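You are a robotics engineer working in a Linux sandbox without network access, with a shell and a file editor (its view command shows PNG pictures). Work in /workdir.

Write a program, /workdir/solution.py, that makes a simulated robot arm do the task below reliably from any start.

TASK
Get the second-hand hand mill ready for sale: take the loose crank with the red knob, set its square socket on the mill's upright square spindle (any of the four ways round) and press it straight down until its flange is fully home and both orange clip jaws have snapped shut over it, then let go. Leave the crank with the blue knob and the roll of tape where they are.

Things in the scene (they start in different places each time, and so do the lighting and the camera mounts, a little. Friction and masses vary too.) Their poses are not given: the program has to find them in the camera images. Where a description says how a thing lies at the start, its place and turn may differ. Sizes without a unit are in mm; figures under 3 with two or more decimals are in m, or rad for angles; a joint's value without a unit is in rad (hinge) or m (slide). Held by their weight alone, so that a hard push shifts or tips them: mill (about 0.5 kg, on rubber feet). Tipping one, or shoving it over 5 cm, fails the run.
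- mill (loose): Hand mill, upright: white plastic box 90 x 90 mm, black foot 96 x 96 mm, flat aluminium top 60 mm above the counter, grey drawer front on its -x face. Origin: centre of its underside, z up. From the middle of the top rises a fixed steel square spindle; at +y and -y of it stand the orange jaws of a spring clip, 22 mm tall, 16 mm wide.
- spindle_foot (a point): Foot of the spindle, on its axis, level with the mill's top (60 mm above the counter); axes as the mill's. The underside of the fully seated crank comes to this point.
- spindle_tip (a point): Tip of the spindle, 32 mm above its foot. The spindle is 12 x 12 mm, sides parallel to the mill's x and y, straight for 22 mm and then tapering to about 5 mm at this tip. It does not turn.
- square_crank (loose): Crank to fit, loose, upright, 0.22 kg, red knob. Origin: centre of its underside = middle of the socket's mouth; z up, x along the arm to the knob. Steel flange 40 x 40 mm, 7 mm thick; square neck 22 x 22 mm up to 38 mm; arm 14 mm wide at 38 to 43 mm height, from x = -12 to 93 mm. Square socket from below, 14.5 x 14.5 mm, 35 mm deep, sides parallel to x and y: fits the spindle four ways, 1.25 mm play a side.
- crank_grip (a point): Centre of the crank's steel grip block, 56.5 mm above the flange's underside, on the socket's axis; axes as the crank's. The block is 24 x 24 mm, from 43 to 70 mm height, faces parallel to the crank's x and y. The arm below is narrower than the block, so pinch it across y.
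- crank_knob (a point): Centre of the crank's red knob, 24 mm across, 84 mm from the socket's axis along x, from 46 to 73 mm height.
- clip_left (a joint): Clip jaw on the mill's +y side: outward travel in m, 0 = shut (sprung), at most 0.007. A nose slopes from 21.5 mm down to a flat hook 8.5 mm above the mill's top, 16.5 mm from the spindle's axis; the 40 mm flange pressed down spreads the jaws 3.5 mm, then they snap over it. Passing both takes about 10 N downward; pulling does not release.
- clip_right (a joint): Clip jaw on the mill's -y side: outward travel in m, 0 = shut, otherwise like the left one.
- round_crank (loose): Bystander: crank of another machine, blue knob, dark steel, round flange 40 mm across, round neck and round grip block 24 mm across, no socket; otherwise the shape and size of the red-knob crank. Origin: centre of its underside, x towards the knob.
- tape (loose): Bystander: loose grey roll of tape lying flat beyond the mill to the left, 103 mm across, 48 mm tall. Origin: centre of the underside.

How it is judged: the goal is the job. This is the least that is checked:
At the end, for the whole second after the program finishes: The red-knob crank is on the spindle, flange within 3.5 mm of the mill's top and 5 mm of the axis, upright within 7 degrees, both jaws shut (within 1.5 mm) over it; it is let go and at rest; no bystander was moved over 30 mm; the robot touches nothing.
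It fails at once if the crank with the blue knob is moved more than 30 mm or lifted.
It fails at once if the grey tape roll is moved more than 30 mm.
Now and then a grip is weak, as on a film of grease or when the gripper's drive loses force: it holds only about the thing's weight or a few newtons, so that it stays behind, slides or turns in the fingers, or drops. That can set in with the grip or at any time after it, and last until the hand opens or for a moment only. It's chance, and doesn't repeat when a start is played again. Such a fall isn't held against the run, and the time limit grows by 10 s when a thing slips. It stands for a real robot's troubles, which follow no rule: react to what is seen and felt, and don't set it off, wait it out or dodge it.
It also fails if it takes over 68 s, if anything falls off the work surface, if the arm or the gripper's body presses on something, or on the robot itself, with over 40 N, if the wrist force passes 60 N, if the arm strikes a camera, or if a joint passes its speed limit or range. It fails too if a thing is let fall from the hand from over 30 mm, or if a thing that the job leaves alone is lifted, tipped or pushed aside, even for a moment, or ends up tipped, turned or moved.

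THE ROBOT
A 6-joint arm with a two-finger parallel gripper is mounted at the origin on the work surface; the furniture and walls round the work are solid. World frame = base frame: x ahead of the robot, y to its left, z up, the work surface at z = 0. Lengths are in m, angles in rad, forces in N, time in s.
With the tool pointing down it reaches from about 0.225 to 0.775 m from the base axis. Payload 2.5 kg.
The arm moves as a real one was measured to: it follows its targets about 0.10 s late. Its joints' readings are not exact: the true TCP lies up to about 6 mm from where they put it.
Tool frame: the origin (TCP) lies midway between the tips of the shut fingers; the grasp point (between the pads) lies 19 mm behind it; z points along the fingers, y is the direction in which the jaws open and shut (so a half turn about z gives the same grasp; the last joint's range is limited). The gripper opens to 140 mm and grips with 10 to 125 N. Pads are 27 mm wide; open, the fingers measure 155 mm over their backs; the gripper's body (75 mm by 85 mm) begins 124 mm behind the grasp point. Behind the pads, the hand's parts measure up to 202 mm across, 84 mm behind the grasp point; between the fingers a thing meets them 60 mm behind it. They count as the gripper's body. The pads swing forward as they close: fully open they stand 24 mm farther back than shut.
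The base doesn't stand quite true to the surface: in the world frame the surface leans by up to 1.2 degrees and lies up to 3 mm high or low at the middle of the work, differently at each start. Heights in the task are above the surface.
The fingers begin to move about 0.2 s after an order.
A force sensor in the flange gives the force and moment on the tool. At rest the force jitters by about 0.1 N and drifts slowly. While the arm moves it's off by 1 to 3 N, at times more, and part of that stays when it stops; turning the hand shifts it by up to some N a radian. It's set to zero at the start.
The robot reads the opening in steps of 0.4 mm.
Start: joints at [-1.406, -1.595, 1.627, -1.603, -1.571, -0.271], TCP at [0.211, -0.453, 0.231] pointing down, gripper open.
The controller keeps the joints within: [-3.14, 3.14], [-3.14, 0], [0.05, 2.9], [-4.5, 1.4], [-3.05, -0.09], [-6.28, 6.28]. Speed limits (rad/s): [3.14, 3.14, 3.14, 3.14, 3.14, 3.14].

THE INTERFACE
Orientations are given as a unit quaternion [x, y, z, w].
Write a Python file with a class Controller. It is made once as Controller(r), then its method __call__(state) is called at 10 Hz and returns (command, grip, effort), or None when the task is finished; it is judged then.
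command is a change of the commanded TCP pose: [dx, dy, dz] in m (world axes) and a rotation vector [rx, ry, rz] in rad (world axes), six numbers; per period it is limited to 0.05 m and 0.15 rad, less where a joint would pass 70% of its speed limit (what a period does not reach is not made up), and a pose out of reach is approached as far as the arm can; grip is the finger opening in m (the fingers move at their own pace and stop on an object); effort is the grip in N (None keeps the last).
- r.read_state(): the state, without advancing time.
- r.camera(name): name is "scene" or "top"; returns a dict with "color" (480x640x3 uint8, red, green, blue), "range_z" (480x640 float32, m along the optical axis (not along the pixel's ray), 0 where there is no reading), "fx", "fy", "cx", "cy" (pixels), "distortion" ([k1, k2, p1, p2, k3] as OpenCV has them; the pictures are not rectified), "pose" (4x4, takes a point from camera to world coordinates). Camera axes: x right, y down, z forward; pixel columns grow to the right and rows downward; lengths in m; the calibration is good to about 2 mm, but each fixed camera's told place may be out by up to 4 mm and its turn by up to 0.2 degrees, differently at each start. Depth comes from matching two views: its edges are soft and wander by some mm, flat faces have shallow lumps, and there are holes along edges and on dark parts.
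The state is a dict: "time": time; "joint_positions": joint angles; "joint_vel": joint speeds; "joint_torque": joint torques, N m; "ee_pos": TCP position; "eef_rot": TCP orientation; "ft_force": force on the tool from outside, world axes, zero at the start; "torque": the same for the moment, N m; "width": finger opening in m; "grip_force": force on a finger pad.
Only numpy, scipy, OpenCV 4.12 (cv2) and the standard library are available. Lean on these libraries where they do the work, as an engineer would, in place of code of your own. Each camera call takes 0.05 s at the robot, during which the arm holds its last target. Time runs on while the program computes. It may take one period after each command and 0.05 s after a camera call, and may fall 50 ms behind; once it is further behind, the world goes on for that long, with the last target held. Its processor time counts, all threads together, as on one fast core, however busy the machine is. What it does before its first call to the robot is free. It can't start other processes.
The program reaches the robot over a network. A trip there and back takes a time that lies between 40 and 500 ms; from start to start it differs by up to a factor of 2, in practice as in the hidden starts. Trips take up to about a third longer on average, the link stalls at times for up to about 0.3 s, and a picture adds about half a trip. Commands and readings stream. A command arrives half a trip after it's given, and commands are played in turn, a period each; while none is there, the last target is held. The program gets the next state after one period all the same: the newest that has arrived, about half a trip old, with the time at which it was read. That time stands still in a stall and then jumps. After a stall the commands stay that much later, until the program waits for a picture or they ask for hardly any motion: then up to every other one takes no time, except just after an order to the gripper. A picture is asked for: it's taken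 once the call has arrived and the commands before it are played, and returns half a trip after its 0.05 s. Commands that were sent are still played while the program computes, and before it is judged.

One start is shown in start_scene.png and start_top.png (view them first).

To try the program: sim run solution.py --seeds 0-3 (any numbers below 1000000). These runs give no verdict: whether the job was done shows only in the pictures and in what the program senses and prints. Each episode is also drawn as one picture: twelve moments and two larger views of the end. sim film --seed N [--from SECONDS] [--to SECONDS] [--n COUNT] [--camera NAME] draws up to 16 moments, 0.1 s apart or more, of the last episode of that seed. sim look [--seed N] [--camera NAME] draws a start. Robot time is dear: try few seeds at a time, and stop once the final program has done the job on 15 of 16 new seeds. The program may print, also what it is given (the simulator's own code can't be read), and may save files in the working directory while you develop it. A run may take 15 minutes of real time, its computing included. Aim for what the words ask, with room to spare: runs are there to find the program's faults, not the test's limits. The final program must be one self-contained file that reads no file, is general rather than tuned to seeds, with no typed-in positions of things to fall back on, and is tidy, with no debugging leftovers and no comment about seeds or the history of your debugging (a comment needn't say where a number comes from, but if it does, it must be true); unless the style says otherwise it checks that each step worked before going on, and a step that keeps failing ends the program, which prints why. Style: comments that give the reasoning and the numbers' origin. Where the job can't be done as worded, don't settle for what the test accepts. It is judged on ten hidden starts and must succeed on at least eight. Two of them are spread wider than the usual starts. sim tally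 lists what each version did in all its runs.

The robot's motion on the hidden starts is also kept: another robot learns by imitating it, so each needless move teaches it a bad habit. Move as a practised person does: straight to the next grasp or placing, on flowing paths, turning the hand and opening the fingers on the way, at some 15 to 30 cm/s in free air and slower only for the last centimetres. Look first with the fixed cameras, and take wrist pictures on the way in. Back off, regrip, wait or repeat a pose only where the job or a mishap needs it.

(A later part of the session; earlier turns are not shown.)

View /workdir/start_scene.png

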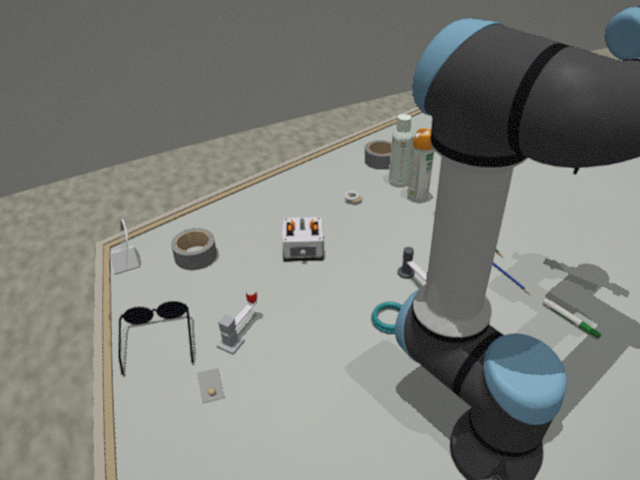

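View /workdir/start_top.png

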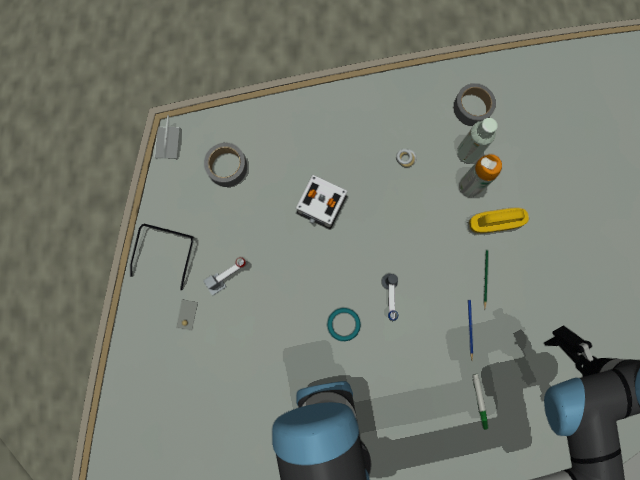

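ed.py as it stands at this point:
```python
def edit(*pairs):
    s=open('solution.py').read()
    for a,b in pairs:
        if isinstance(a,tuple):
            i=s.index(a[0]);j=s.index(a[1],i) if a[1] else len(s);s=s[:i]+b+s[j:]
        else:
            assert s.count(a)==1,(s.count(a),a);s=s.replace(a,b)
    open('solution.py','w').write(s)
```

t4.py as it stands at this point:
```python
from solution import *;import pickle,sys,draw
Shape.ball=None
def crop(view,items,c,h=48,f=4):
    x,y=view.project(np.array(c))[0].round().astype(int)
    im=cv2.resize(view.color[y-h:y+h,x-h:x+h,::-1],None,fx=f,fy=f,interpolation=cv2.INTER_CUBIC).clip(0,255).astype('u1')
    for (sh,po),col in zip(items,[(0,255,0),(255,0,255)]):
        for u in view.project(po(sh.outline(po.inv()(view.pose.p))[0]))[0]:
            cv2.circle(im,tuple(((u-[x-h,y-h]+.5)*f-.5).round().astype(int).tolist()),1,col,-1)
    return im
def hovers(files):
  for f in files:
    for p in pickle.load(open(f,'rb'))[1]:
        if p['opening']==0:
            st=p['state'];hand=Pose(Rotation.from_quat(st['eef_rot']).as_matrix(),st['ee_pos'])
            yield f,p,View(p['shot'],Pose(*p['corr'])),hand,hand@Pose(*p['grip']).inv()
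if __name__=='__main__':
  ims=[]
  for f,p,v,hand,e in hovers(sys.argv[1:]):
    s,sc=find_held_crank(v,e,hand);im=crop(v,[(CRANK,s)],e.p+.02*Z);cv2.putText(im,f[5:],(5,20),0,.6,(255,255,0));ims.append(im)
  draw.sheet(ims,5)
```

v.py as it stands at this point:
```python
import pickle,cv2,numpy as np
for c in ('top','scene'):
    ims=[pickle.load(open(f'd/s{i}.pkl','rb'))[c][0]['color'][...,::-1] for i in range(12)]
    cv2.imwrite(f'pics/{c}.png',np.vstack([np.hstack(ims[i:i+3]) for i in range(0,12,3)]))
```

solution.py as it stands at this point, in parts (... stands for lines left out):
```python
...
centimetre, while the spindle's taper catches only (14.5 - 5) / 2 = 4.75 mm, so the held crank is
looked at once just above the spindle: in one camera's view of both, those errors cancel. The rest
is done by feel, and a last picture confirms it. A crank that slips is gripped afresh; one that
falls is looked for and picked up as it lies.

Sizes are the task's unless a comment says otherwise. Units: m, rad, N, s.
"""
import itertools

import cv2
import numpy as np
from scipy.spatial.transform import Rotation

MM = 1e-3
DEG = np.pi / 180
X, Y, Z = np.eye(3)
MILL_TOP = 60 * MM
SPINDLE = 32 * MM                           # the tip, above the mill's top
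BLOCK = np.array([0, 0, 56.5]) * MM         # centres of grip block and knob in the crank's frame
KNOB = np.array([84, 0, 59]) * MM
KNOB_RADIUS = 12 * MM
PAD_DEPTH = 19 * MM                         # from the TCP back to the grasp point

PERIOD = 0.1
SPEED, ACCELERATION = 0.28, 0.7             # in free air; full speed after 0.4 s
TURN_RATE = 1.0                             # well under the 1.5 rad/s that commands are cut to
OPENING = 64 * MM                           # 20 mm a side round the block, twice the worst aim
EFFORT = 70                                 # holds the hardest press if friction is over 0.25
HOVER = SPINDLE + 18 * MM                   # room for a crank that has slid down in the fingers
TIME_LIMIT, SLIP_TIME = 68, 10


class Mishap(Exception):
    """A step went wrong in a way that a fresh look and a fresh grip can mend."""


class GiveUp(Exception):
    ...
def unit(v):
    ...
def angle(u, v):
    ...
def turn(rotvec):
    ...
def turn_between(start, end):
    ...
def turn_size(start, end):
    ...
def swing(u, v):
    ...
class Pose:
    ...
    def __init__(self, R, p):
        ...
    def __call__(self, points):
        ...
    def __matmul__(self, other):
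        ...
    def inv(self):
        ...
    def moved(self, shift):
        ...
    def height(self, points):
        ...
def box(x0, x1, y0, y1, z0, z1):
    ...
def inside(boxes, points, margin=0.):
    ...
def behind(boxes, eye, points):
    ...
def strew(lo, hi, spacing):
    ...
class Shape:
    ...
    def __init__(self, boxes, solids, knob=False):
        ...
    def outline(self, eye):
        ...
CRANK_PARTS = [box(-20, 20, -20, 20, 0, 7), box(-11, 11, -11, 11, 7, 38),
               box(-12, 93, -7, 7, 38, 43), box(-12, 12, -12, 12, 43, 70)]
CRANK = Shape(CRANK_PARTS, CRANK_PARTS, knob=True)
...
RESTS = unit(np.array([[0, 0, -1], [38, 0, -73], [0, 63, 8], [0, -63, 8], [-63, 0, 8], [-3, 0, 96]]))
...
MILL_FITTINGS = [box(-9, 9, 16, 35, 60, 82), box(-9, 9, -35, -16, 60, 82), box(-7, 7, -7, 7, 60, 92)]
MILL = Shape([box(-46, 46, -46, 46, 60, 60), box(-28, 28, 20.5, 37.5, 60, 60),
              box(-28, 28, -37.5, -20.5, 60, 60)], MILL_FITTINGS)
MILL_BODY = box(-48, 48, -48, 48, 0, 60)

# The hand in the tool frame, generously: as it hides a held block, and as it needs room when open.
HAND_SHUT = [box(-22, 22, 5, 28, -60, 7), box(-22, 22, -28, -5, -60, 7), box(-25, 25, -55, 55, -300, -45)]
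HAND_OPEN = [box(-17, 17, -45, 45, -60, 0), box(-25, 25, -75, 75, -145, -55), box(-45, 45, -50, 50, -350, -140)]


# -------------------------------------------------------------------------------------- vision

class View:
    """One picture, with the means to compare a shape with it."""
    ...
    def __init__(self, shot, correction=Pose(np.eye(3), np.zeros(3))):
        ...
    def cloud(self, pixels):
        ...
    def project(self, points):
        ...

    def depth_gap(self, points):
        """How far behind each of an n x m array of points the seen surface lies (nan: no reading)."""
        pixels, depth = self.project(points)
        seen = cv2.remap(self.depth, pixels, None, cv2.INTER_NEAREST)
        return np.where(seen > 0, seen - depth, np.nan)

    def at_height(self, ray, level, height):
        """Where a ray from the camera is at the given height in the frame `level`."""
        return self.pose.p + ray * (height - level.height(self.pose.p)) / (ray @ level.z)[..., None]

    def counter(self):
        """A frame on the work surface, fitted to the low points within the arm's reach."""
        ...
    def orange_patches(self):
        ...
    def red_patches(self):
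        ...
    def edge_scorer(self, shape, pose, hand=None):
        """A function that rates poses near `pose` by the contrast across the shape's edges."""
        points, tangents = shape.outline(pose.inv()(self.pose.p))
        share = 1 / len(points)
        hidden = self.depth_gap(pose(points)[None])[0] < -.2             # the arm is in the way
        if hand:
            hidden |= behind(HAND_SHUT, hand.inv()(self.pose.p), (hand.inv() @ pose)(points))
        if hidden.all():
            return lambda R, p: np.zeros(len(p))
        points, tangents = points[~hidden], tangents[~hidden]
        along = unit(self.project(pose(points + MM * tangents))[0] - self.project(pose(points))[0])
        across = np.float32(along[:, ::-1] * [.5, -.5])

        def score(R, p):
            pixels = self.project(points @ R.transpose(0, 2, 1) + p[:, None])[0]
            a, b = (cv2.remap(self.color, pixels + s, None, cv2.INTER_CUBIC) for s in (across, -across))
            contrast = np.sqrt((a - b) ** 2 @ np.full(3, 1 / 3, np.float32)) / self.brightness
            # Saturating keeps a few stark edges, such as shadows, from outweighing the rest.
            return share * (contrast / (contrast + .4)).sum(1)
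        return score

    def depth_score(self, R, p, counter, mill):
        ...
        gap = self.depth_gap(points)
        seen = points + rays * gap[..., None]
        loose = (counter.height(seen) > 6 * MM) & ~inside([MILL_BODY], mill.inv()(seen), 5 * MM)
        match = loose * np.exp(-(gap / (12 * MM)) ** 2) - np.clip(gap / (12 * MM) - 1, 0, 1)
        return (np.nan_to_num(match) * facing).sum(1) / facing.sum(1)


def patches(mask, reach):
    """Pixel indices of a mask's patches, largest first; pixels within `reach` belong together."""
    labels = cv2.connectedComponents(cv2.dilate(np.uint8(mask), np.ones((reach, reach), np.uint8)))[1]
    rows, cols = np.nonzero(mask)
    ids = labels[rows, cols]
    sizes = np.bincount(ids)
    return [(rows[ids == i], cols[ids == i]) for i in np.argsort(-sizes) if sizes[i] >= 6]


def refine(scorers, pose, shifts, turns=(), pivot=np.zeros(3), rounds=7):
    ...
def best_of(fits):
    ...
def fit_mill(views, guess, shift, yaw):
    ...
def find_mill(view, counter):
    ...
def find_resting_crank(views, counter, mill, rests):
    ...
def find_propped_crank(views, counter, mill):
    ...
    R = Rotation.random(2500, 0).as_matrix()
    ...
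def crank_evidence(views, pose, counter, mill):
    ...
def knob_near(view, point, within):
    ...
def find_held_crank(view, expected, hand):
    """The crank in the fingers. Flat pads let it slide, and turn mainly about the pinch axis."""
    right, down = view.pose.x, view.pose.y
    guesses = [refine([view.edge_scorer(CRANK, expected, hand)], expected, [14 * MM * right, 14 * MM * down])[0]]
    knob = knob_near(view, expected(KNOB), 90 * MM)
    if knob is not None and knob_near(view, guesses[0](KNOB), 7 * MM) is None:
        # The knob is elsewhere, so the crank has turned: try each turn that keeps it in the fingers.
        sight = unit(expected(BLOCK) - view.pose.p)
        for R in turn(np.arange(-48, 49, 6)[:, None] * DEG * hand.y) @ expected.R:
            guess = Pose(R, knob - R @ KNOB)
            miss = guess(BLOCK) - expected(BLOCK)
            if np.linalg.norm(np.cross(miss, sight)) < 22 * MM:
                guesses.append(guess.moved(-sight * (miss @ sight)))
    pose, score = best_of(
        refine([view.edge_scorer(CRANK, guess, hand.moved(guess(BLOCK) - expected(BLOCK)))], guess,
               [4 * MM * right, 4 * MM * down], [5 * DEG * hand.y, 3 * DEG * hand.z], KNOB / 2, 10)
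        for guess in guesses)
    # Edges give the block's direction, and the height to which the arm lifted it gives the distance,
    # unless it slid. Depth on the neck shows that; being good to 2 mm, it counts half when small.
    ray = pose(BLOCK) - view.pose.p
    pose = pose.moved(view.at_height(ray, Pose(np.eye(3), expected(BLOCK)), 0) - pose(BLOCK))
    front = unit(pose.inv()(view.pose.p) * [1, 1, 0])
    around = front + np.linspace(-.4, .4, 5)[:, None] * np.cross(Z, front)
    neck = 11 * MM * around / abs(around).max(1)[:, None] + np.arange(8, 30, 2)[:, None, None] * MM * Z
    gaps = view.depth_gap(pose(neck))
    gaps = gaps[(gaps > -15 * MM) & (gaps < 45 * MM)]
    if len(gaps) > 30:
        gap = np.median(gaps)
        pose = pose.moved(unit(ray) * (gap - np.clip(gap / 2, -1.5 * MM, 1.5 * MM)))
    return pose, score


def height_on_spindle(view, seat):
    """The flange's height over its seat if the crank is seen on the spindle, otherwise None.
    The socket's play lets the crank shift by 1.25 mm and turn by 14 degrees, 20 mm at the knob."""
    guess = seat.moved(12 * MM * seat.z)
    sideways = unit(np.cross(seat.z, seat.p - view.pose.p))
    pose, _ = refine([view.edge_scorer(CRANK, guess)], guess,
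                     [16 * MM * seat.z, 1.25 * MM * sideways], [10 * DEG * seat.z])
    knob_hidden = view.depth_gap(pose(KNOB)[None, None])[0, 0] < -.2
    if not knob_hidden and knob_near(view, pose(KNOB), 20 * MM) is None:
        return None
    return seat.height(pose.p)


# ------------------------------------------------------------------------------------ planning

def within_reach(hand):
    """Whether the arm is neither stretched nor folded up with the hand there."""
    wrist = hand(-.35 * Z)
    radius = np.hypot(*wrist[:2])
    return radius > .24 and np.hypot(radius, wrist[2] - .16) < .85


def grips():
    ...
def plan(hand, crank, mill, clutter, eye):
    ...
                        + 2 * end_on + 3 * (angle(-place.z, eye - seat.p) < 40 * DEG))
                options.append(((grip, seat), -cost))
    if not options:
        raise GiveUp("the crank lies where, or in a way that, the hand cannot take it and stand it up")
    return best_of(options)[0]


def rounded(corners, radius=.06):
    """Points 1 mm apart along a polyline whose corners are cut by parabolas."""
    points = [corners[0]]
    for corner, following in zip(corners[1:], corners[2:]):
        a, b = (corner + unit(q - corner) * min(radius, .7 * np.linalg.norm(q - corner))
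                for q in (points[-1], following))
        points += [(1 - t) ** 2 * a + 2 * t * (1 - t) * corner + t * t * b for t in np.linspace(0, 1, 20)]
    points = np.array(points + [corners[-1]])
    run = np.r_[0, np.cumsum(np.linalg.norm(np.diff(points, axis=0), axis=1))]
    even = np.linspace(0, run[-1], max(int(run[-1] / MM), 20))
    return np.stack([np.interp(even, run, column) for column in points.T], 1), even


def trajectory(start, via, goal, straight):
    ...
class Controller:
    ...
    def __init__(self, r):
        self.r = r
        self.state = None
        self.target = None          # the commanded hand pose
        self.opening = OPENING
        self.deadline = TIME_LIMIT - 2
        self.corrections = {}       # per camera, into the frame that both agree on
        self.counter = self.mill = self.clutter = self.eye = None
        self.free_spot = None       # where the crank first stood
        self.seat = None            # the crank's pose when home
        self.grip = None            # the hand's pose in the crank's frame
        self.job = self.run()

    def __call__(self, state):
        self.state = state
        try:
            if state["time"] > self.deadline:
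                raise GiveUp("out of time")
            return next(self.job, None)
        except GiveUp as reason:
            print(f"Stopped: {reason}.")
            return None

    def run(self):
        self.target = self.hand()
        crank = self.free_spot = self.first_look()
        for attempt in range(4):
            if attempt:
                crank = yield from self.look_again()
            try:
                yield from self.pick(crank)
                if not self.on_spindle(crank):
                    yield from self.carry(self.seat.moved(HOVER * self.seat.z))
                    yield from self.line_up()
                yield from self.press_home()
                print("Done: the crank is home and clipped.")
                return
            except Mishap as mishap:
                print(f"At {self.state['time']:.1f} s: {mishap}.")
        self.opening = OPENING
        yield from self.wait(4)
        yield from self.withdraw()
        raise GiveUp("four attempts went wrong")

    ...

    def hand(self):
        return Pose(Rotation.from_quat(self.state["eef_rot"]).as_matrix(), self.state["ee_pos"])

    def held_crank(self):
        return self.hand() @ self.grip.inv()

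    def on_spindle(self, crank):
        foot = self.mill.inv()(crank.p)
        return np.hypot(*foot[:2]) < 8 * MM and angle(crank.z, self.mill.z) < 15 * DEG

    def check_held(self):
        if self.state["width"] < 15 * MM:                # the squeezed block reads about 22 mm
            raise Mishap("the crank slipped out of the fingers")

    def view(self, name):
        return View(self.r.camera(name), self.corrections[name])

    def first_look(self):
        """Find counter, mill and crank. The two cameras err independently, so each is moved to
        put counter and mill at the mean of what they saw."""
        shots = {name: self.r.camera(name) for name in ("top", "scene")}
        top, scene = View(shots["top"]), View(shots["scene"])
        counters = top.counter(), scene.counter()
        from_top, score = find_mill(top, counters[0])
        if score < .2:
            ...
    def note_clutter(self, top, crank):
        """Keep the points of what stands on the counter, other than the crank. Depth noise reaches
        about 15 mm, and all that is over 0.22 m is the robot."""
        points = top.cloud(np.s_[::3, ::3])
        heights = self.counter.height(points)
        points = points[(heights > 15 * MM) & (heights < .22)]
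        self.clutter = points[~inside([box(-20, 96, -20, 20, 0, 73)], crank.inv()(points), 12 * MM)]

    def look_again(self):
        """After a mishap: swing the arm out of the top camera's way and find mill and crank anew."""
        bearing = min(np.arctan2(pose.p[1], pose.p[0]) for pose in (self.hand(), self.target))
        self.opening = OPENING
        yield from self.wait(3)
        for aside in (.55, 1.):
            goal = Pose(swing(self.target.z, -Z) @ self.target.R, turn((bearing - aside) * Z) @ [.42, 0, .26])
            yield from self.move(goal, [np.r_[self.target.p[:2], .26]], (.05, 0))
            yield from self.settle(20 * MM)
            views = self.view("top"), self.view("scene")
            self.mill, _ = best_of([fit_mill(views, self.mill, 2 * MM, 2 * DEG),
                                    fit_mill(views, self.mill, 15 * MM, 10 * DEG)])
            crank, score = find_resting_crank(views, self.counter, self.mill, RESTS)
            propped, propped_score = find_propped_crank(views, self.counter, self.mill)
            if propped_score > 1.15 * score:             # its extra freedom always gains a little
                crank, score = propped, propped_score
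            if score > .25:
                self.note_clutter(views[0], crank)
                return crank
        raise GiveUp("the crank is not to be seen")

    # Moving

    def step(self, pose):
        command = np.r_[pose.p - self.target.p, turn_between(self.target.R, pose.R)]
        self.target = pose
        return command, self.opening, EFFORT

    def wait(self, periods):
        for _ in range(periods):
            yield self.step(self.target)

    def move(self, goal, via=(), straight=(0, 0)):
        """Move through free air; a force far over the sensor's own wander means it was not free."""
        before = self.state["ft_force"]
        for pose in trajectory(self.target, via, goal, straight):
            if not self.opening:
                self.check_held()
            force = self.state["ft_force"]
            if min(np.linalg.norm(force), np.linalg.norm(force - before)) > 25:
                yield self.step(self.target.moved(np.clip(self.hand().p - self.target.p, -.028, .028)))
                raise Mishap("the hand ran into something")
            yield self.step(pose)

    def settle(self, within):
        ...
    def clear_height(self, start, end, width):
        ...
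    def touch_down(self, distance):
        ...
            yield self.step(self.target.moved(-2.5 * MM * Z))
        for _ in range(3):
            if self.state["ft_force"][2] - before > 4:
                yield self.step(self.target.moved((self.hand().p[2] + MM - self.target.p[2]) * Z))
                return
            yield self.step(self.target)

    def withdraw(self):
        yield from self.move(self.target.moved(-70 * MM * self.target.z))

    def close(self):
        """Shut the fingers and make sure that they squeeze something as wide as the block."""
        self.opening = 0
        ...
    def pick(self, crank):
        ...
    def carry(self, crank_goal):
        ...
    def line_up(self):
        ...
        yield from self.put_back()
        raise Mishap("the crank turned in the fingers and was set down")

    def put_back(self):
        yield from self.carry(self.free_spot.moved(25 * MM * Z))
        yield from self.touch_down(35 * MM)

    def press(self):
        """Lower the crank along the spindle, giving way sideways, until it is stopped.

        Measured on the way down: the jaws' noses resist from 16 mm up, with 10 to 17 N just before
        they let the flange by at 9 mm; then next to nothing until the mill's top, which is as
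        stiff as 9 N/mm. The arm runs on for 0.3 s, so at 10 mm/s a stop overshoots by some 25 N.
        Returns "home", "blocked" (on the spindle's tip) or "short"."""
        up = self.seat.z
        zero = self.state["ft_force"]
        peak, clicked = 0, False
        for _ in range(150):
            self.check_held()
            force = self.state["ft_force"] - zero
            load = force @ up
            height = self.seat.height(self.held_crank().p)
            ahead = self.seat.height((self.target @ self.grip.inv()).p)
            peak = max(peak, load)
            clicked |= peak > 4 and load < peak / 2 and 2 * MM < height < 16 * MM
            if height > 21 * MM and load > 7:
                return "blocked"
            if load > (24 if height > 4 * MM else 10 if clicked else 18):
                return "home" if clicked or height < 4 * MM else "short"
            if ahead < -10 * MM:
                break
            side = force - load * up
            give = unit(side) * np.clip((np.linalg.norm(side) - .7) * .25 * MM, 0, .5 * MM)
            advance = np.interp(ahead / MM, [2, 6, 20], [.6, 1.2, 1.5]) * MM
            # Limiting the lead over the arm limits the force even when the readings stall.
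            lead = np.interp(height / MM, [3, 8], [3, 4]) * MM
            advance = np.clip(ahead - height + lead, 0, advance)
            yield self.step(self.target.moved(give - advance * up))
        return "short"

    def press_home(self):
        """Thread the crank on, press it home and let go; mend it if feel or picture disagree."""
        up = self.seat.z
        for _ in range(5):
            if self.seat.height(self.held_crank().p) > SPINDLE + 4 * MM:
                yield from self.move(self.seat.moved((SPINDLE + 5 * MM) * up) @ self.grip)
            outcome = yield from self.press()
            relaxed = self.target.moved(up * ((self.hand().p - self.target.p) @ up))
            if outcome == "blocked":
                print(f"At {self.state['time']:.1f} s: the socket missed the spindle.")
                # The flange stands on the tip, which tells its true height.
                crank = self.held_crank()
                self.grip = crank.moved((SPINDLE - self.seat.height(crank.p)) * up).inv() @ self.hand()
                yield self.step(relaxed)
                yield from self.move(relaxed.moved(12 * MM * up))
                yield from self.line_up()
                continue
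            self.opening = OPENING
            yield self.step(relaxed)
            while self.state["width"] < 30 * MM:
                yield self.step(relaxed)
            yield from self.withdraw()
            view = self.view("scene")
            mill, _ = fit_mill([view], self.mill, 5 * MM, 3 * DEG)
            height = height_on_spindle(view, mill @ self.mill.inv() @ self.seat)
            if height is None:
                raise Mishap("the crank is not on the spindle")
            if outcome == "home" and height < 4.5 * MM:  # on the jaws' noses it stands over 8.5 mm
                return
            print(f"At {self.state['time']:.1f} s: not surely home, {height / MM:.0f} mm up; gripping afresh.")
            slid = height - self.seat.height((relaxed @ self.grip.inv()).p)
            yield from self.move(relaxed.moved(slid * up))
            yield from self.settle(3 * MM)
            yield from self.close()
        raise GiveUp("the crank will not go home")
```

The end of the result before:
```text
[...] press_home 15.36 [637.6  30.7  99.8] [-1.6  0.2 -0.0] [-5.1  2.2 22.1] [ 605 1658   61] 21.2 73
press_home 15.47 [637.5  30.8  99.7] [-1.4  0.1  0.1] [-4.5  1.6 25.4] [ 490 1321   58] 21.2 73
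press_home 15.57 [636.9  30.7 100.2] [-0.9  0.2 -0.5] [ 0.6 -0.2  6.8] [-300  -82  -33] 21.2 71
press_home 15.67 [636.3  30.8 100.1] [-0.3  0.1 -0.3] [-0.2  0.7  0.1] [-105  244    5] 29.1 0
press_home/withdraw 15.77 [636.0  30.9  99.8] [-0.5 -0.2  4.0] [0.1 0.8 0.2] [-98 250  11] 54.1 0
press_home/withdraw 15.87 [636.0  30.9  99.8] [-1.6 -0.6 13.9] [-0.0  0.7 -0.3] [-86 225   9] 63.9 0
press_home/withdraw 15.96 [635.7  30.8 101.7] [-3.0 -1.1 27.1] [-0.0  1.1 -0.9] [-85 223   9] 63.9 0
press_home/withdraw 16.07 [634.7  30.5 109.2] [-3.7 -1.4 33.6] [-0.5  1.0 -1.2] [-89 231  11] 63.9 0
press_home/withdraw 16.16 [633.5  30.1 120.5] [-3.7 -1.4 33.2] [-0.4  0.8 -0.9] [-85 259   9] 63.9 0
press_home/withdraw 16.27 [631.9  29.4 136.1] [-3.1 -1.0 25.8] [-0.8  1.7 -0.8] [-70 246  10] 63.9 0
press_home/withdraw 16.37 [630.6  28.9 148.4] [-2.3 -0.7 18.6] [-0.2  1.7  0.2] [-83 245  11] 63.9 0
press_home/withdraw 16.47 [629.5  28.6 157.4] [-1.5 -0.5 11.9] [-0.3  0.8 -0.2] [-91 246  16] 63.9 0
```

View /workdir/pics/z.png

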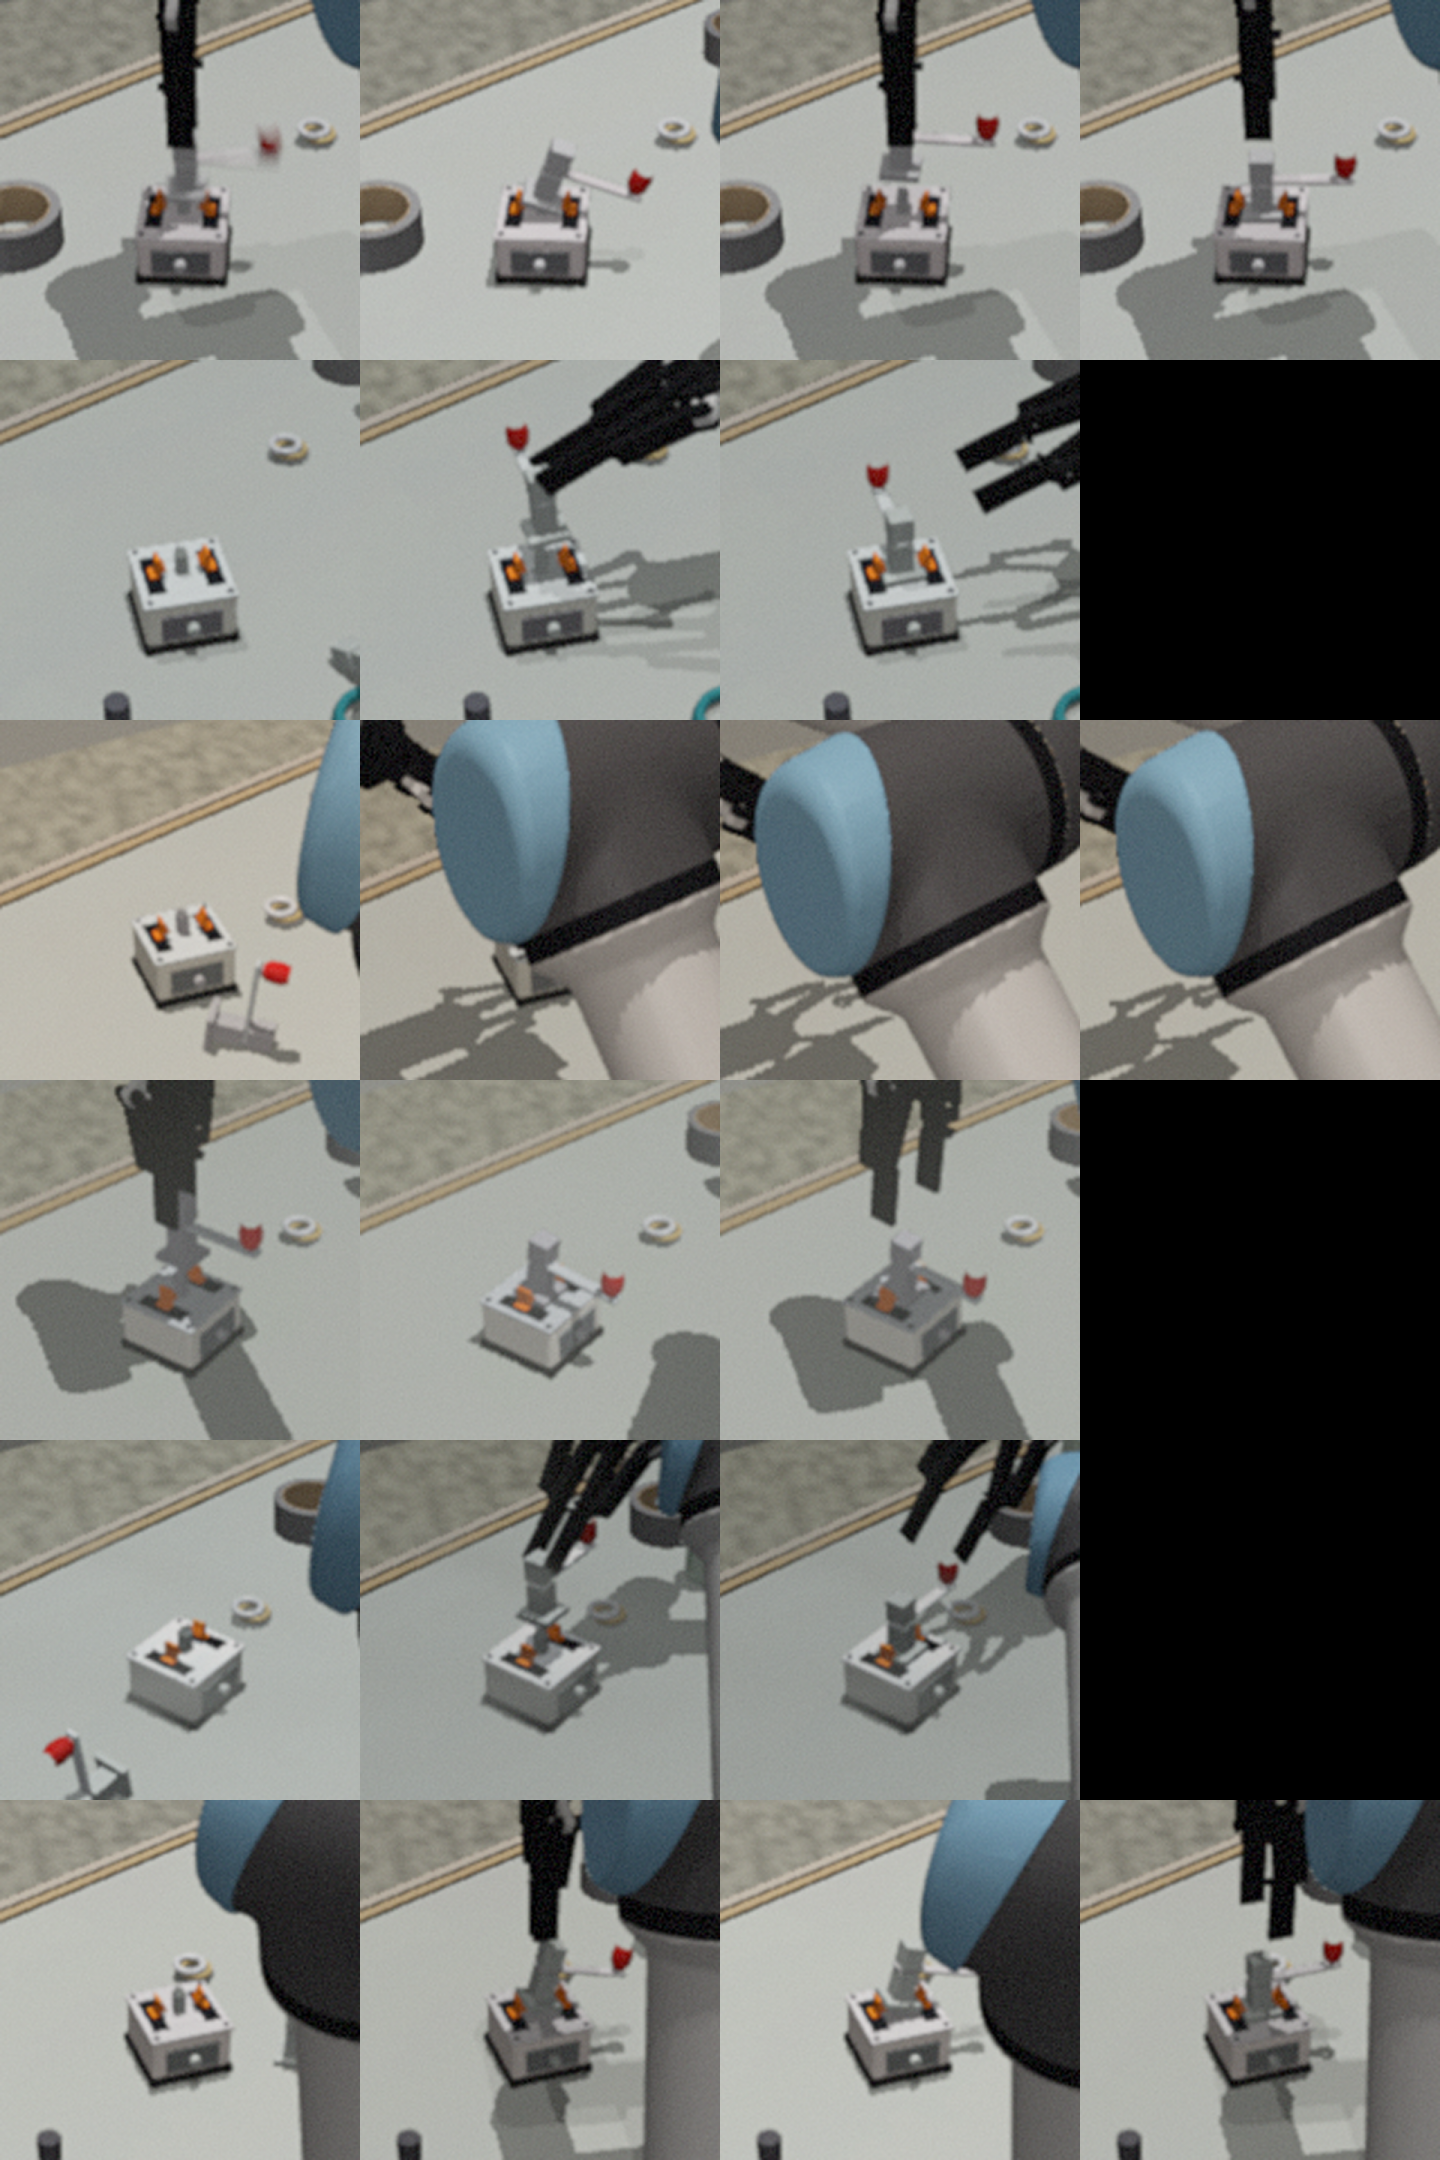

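```bash
cd /workdir; python3 - <<'E'
from ed import edit
edit(
("TIME_LIMIT, SLIP_TIME = 68, 10","DEADLINE = 66                               # leaves the judged last second inside the limit"),
("        self.deadline = TIME_LIMIT - 2\n",""),("self.deadline","DEADLINE"),
("box(-25, 25, -75, 75, -145, -55)","box(-25, 25, -85, 85, -350, -55)"),
("gaps > -15 * MM","gaps > -28 * MM"),
(("def height_on_spindle","# ------------------------------------------------------------------------------------ planning"),
'''def height_on_spindle(view, seat):
    """The flange's height over its seat if the crank is seen on the spindle, otherwise None.
    The socket's play lets the crank shift by 1.25 mm and turn by 14 degrees, 20 mm at the knob."""
    guess = seat.moved(12 * MM * seat.z)
    sideways = unit(np.cross(seat.z, seat.p - view.pose.p))
    pose, score = refine([view.edge_scorer(CRANK, guess)], guess,
                         [16 * MM * seat.z, 1.25 * MM * sideways], [10 * DEG * seat.z])
    knob_missing = knob_near(view, pose(KNOB), 20 * MM) is None and not view.arm_hides(pose([KNOB]))[0]
    return None if score < UNSEEN or knob_missing else max(seat.height(pose.p), 0)


'''),
('''def patches(mask''','''UNSEEN = .04        # edge score below which the crank is taken as hidden; in plain view it is 0.1 or more


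def patches(mask'''),
('''    def at_height(self''','''    def arm_hides(self, points):
        """Only the arm stands so far in front of things."""
        return self.depth_gap(points[None])[0] < -.2

    def at_height(self'''),
("self.depth_gap(pose(points)[None])[0] < -.2             # the arm is in the way","self.arm_hides(pose(points))"),
(("def within_reach","def grips"),
'''def arm_points(hand):
    """Points along the upper arm, elbow, forearm and wrist with the hand at the given pose, or None
    if the arm would be nearly stretched or folded up. The lengths are a UR5e's, which turn the joint
    readings into the reported TCP to within 1 mm."""
    upper, fore, offset = .425, .392, .133
    wrist, shoulder = hand(-.343 * Z), .1625 * Z
    radius = np.hypot(*wrist[:2])
    if radius < .24:
        return None
    left = turn((np.arctan2(wrist[1], wrist[0]) - np.arcsin(offset / radius)) * Z) @ Y
    end = wrist - offset * left + .1 * unit(np.cross(left, hand.z))
    span = np.linalg.norm(end - shoulder)
    if not .2 < span < .795:
        return None
    raised = np.arccos((upper ** 2 + span ** 2 - fore ** 2) / (2 * upper * span))
    elbow = shoulder + upper * turn(-raised * left) @ unit(end - shoulder)
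    chain = [shoulder + offset * left, elbow + offset * left, elbow, end, end + offset * left, wrist, hand(-.15 * Z)]
    return np.vstack([np.linspace(a, b, 15) for a, b in zip(chain, chain[1:])])


def shading(arm, eye, point):
    """0 if the line of sight passes the arm's middle by over 95 mm, rising to 1 at 65 mm, where the
    thickest parts, about 60 mm in radius, begin to hide the point."""
    miss = np.linalg.norm(np.cross(arm - eye, unit(point - eye)), axis=1).min()
    return np.interp(miss, [.065, .095], [1, 0])


'''),
(("def plan(","def rounded"),
'''def knob_sweep(crank, seat):
    """Roughly where the knob passes on the way; the turn begins while the crank is still rising."""
    share = np.linspace(0, 1, 12)[:, None]
    return (crank.p + np.maximum(1.3 * share - .3, 0) * (seat.p - crank.p)
            + turn(share * turn_between(crank.R, seat.R)) @ crank.R @ KNOB)


def plan(hand, crank, seats, clutter, eye):
    """The cheapest pair of a grip and a way round on the spindle: little turning and leaning,
    nothing in the way of hand or knob, and a clear view for the camera at `eye`. That is a view
    from the side: end on, the knob hides the flange or the fingers hide the knob."""
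    tall = clutter[clutter[:, 2] > .11, None, :2]        # what a carried crank does not pass over
    seat_costs = [turn_size(crank.R, seat.R)
                  + 2 * (abs(seat.x @ unit((seat.p - eye) * [1, 1, 0])) > np.cos(32 * DEG))
                  + 8 * (np.linalg.norm(tall - knob_sweep(crank, seat)[:, :2], axis=-1) < .025).any(0).sum()
                  for seat in seats]
    options = []
    for grip, grip_cost in grips():
        pick = crank @ grip
        lean = angle(-pick.z, Z)
        if lean > 62 * DEG or abs(pick.y[2]) > .6 or arm_points(pick) is None:
            continue
        pick_cost = (grip_cost + 4 * lean ** 2 + .5 * turn_size(hand.R, pick.R)
                     + .5 * inside(HAND_OPEN, pick.inv()(clutter)).sum())
        for seat, seat_cost in zip(seats, seat_costs):
            above = seat.moved(HOVER * seat.z)
            place = above @ grip
            arm = arm_points(place)
            if arm is not None:
                view_cost = 4 * shading(arm, eye, above(BLOCK / 3)) + 1.5 * shading(arm, eye, above(KNOB))
                cost = pick_cost + seat_cost + view_cost + 4 * angle(-place.z, Z) ** 2
                options.append(((grip, seat), -cost))
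    if not options:
        raise GiveUp("the hand cannot take the crank as it lies and stand it up")
    return best_of(options)[0]


'''),
("        self.job = self.run()","        self.aloft = False          # the crank was lifted and has not been let go\n        self.job = self.run()"),
(("        for attempt in range(4):","    # Sensing"),
'''        for attempt in range(5):
            try:
                if attempt:
                    yield from self.set_down()
                    crank = yield from self.look_again()
                unloaded = yield from self.pick(crank)
                if not self.on_spindle(crank):
                    yield from self.carry(self.seat.moved(HOVER * self.seat.z))
                    unloaded = yield from self.line_up()
                yield from self.press_home(unloaded)
                print("Done: the crank is home and clipped.")
                return
            except Mishap as mishap:
                self.report(mishap)
        with contextlib.suppress(Mishap):
            yield from self.set_down()
        raise GiveUp("five attempts went wrong")

    def report(self, trouble):
        print(f"At {self.state['time']:.1f} s: {trouble}.")

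'''),
("import itertools","import contextlib\nimport itertools"),
(("    def on_spindle","    def view("),
'''    def on_spindle(self, crank):
        """Threaded on, and perhaps clipped already, so not to be lifted. Once the jaws can catch the
        flange, the socket's play lets it lean by 7 degrees at most."""
        foot = self.mill.inv()(crank.p)
        return np.hypot(*foot[:2]) < 9 * MM and angle(crank.z, self.mill.z) < 11 * DEG

    def holding(self):
        return self.opening == 0 and self.state["width"] > 15 * MM      # the block reads 19 to 24 mm

    def check_held(self):
        if not self.holding():
            raise Mishap("the crank slipped out of the fingers")

'''),
(("    def look_again","    # Moving"),
'''    def look_again(self):
        """Find the crank after a mishap. The arm swings aside, out of the top camera's way, only if
        the scene camera does not plainly see the crank standing on the counter."""
        def plainly_standing(view, crank):
            return (crank is not None and angle(crank.z, self.counter.z) < DEG
                    and view.depth_score(crank.R[None], crank.p[None], self.counter, self.mill)[0] > PLAIN)

        bearing = min(np.arctan2(pose.p[1], pose.p[0]) for pose in (self.hand(), self.target))
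        scene = self.view("scene")
        crank, _ = find_resting_crank([scene], self.counter, self.mill, RESTS)
        if plainly_standing(scene, crank) and not scene.arm_hides(crank(CRANK.faces[:, 0])).any():
            return crank
        for aside in (.6, 1.):
            goal = Pose(swing(self.target.z, -Z) @ self.target.R, turn((bearing - aside) * Z) @ [.42, 0, .26])
            yield from self.move(goal, [np.r_[self.target.p[:2], .26]], (.05, 0))
            yield from self.settle(20 * MM)
            views = self.view("top"), self.view("scene")
            self.mill, _ = best_of([fit_mill(views, self.mill, 2 * MM, 2 * DEG),
                                    fit_mill(views, self.mill, 15 * MM, 10 * DEG)])
            crank, score = find_resting_crank(views, self.counter, self.mill, RESTS)
            if not plainly_standing(views[0], crank):
                propped, propped_score = find_propped_crank(views, self.counter, self.mill)
                if propped_score > 1.15 * score:         # its extra freedom always gains a little
                    crank, score = propped, propped_score
            if score > .25:
                self.note_clutter(views[0], crank)
                return crank
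        raise GiveUp("the crank is not to be seen")

'''),
("\n\n\ndef patches(mask","\nPLAIN = .3\n\n\ndef patches(mask"),
("            if not self.opening:\n","            if self.aloft:\n"),
(("    def withdraw","    def press(self"),
'''    def open(self):
        self.opening, self.aloft = OPENING, False
        yield from self.wait(3)                          # the fingers start 0.2 s after the order
        while self.state["width"] < 30 * MM:
            yield self.step(self.target)

    def withdraw(self):
        yield from self.move(self.target.moved(-70 * MM * self.target.z))

    def close(self):
        """Shut the fingers and make sure that they squeeze something as wide as the block.
        Returns the force reading from just before they touched it."""
        for _ in range(2):
            self.opening = 0
            unloaded, ordered = self.state["ft_force"], self.state["time"]
            while self.state["time"] < ordered + 1.1:    # shutting takes about 0.6 s
                yield self.step(self.target)
                if not self.holding():
                    raise Mishap("the fingers shut on nothing")
                if self.state["width"] > 45 * MM:
                    unloaded = self.state["ft_force"]
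                elif self.state["width"] < 27 * MM and self.state["grip_force"] > FIRM:
                    return unloaded
            self.report("the grip is not firm")
            yield from self.open()
        raise Mishap("the fingers got no hold of the block")

    # The steps of the job

    def pick(self, crank):
        seats = [self.mill @ Pose(turn(quarter * 90 * DEG * Z), MILL_TOP * Z) for quarter in range(4)]
        if self.on_spindle(crank):                       # the spindle tells its pose best
            seat = min(seats, key=lambda seat: turn_size(seat.R, crank.R))
            seats, crank = [seat], seat.moved(max(seat.height(crank.p), 0) * seat.z)
        self.grip, self.seat = plan(self.target, crank, seats, self.clutter, self.eye)
        goal = crank @ self.grip
        # Fingertips that go down to the counter have to feel for it.
        feel = 10 * MM if self.counter.height(goal.p) < 20 * MM else 0
        goal = goal.moved(feel * Z)
        if np.linalg.norm((goal.p - self.target.p)[:2]) < .04 and angle(-goal.z, Z) < 25 * DEG:
            entry = goal(-.07 * Z)                       # still above it after a slip
        else:
            entry = goal(-.1 * Z)
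            entry[2] = max(entry[2], self.clear_height(self.target.p, entry, .07) + .03)
        yield from self.move(goal, [entry], (0, .06))
        if feel:
            yield from self.touch_down(feel)
        else:
            yield from self.settle(12 * MM)              # it arrives before the fingers move
        return (yield from self.close())

    def carry(self, crank_goal):
        """Lift the crank over all that stands on the way and bring it down to crank_goal."""
        self.aloft = True
        start, goal = self.target, crank_goal @ self.grip
        lowest = self.clear_height(start.p, goal.p, .06) + 25 * MM
        level = max(lowest + np.linalg.norm(self.grip.p), goal.p[2] + 10 * MM, start.p[2] + 10 * MM)
        yield from self.move(goal, [np.r_[start.p[:2], level], np.r_[goal.p[:2], level]], (.05, .01))

    def line_up(self):
        """Look at the crank above the spindle, learn how it really sits in the hand, and bring the
        socket to just over the tip. If the crank has turned but is held firmly again, the hand
        rights it; otherwise it needs a fresh grip. Returns the force reading in free air."""
        for may_right in (True, False):
            yield from self.settle(1.5 * MM)
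            view = self.view("scene")
            self.state = self.r.read_state()
            self.check_held()
            hand, expected, unloaded = self.hand(), self.held_crank(), self.state["ft_force"]
            seen, score = find_held_crank(view, expected, hand)
            if score < UNSEEN:
                self.report("the held crank is hidden; going by feel")
                seen = expected
            self.grip = seen.inv() @ hand
            if angle(expected.z, seen.z) < 7 * DEG:
                yield from self.move(self.seat.moved((SPINDLE + 5 * MM) * self.seat.z) @ self.grip)
                return unloaded
            upright = self.seat.moved(HOVER * self.seat.z) @ self.grip
            if not may_right or self.state["grip_force"] < FIRM or arm_points(upright) is None:
                break
            yield from self.move(upright)
        raise Mishap("the crank turned in the fingers")

    def set_down(self):
        """Free the hand after a mishap, first standing the crank where it was found if still held."""
        if self.aloft and self.holding():
            yield from self.carry(self.free_spot.moved(20 * MM * Z))
            yield from self.touch_down(30 * MM)
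        dropped = self.aloft and not self.holding()
        yield from self.open()
        if not dropped:
            yield from self.withdraw()

'''),
("HOVER = SP","FIRM = .8 * EFFORT                          # a slipping grip reads less than this\nHOVER = SP"),
("def press(self):","def press(self, unloaded):"),
('''        zero = self.state["ft_force"]\n''',""),('''["ft_force"] - zero''','''["ft_force"] - unloaded'''),
('''            give = unit(side) * np.clip((np.linalg.norm(side) - .7) * .25 * MM, 0, .5 * MM)''',
'''            # Side force within the sensor's wander, or within friction on the load, is no guidance.
            give = unit(side) * np.clip((np.linalg.norm(side) - .8 - .3 * max(load, 0)) * .3 * MM, 0, .5 * MM)'''),
("lead = np.interp(height / MM, [3, 8], [3, 4]) * MM","lead = (np.interp(height / MM, [3, 8], [2.8, 4]) + load / 30) * MM"),
(("    def press_home",None),
'''    def press_home(self, unloaded):
        """Press the crank home and let go; feel and picture both have to bear that out."""
        up = self.seat.z
        for _ in range(4):
            outcome = yield from self.press(unloaded)
            relaxed = self.target.moved(up * ((self.hand().p - self.target.p) @ up))
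            if outcome == "blocked":
                self.report("the socket missed the spindle")
                # The flange stands on the tip, which tells its true height for the next look.
                crank = self.held_crank()
                self.grip = crank.moved((SPINDLE - self.seat.height(crank.p)) * up).inv() @ self.hand()
                self.aloft = True
                yield self.step(relaxed.moved(2 * MM * up))
                yield from self.wait(2)
                yield from self.move(relaxed.moved(12 * MM * up))
                unloaded = yield from self.line_up()
                continue
            self.opening = OPENING
            yield self.step(relaxed)
            yield from self.open()
            yield from self.withdraw()
            view = self.view("scene")
            if outcome == "home" and view.arm_hides(self.seat(CRANK.faces[:, 0])).mean() > .4:
                self.report("the arm hides the crank, but it was felt to go home")
                return
            mill, _ = fit_mill([view], self.mill, 5 * MM, 3 * DEG)
            height = height_on_spindle(view, mill @ self.mill.inv() @ self.seat)
            if height is None:
                raise Mishap("the crank is not seen on the spindle")
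            if outcome == "home" and height < 4.5 * MM:  # on the jaws' noses it stands over 8.5 mm
                return
            self.report(f"not surely home, {height / MM:.0f} mm up; gripping afresh")
            slid = height - self.seat.height((relaxed @ self.grip.inv()).p)
            yield from self.move(relaxed.moved(slid * up))
            yield from self.settle(12 * MM)
            unloaded = yield from self.close()
        raise Mishap("the crank will not go home")
'''),
("        yield from self.wait(3)                          # the fingers start","        yield from self.wait(2)                          # the fingers start"),
)
E
cat > t8.py <<'E'
from t4 import *
import glob
np.set_printoptions(suppress=True,precision=2,linewidth=200)
# arm model against pictures
for f,p,v,hand,e in hovers(glob.glob('data/b_*')+['data/a_425_-251.pkl']):
    arm=arm_points(hand);P=e.p+np.array([v.pose.x*a+v.pose.y*b for a in np.arange(-.1,.3,.005) for b in(-.06,-.03,0,.03)])
    h=v.arm_hides(P);d=np.array([np.linalg.norm(np.cross(arm-v.pose.p,unit(q-v.pose.p)),axis=1).min() for q in P])
    print(f,d[h].max() if h.any() else None)
eye=np.array([-.245,.445,.79]);h0=Pose(Rotation.from_quat([.843,-.5375,0,0]).as_matrix(),[.2,-.45,.23])
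for x in(.5,.55,.6,.65,.7,.74):
    o=[]
    for y in(.1,0,-.05,-.1,-.13,-.16):
        seats=[Pose(turn((k*90+10)*DEG*Z),[x,y,.06]) for k in range(4)]
        g,s=plan(h0,Pose(np.eye(3),[.48,.2,0]),seats,np.zeros((1,3)),eye);a=s.moved(HOVER*Z)
        o.append('%2.0f/%.1f'%(angle(-g.z,Z)/DEG,shading(arm_points(a@g),eye,a(BLOCK/3))))
    print(x,o)
# depth score of resting fits, per camera alone
class R:
    def camera(s,n): return d[n][0]
for i in range(12):
    d=pickle.load(open(f'd/s{i}.pkl','rb'));c=Controller(R());k=c.first_look();o=[]
    for n in('top','scene'):
        v=c.view(n);q,_=find_resting_crank([v],c.counter,c.mill,RESTS)
        o.append(q and (v.depth_score(q.R[None],q.p[None],c.counter,c.mill),(q.p-k.p)*1e3,round(turn_size(q.R,k.R)/DEG)))
    print(i,o)
for f in glob.glob('data/b_*'):
    for p in pickle.load(open(f,'rb'))[1][2:7]:
        v=View(p['shot'],Pose(*p['corr']));ct,m=Pose(*p['counter']),Pose(*p['mill']);q,_=find_resting_crank([v],ct,m,RESTS)
        if q and q.z[2]>.99: print(f,p['name'],p['state']['time'],v.depth_score(q.R[None],q.p[None],ct,m),q.p)
E
python3 t8.py
```

```text
data/b_462_-61.pkl 0.04732848980808375
data/b_475_304.pkl 0.048899487168193735
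data/b_490_143.pkl 0.0501777139599843
data/b_442_260.pkl 0.04734459241673435
data/b_442_260.pkl 0.047380836381127514
data/b_546_-201.pkl 0.06173682770902635
data/b_546_-201.pkl 0.061690543605062965
data/b_546_-201.pkl 0.05441946031081657
data/b_469_145.pkl 0.08309618264373463
data/a_425_-251.pkl 0.0468545395102617
data/a_425_-251.pkl 0.047236384555310394
data/a_425_-251.pkl 0.05241169713411702
0.5 [' 0/0.0', ' 0/0.0', ' 0/0.0', ' 0/0.4', ' 0/0.9', ' 0/1.0']
0.55 [' 0/0.0', ' 0/0.0', ' 0/0.0', ' 0/0.2', ' 0/0.6', ' 0/0.9']
0.6 [' 0/0.0', ' 0/0.0', ' 0/0.0', ' 0/0.0', ' 0/0.3', ' 0/0.7']
0.65 [' 0/0.0', ' 0/0.0', ' 0/0.0', ' 0/0.0', ' 0/0.1', ' 0/0.4']
0.7 [' 0/0.0', ' 0/0.0', ' 0/0.0', ' 0/0.0', ' 0/0.1', ' 0/0.3']
0.74 [' 0/0.0', ' 0/0.0', ' 0/0.0', ' 0/0.0', ' 0/0.0', ' 0/0.2']
0 [(array([0.31]), array([0., 0., 0.]), 0), (array([0.22]), array([-0.27, -0.64, -0.01]), 2)]
1 [(array([0.41]), array([0., 0., 0.]), 0), (array([0.36]), array([ 0.5 , -2.66, -0.01]), 1)]
2 [(array([0.51]), array([0., 0., 0.]), 0), (array([0.38]), array([ 2.23, -1.53, -0.01]), 1)]
3 [(array([0.55]), array([0., 0., 0.]), 0), (array([0.35]), array([-0.76,  0.58, -0.01]), 0)]
4 [(array([0.49]), array([0., 0., 0.]), 0), (array([0.28]), array([ 0.09, -0.28, -0.  ]), 0)]
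5 [(array([0.47]), array([0., 0., 0.]), 0), (array([0.5]), array([-1.41, -0.88, -0.01]), 0)]
6 [(array([0.29]), array([0., 0., 0.]), 0), (array([0.41]), array([ 1.42,  0.  , -0.02]), 2)]
7 [(array([0.32]), array([0., 0., 0.]), 0), (array([0.]), array([-108.99,   19.05,   19.93]), 140)]
8 [(array([0.46]), array([0., 0., 0.]), 0), (array([0.48]), array([-0.34, -0.48,  0.  ]), 0)]
9 [(array([0.46]), array([0., 0., 0.]), 0), (array([0.3]), array([-1.29,  0.04,  0.02]), 0)]
10 [(array([0.35]), array([0., 0., 0.]), 0), (array([0.17]), array([-1.43,  2.38,  0.04]), 0)]
11 [(array([0.4]), array([0., 0., 0.]), 0), (array([0.44]), array([-1.68, -0.47, -0.01]), 0)]
data/b_475_304.pkl scene 7.1833 [0.] [ 0.77 -0.04  0.  ]
data/b_475_304.pkl scene 16.7083 [0.07] [0.62 0.04 0.  ]
data/b_490_143.pkl scene 23.175 [0.] [ 0.73 -0.09  0.  ]
data/b_442_260.pkl top 7.9417 [0.3] [0.44 0.26 0.  ]
data/b_442_260.pkl scene 8.0667 [0.41] [0.45 0.26 0.  ]
data/b_546_-201.pkl top 6.85 [0.47] [ 0.55 -0.2   0.01]
```

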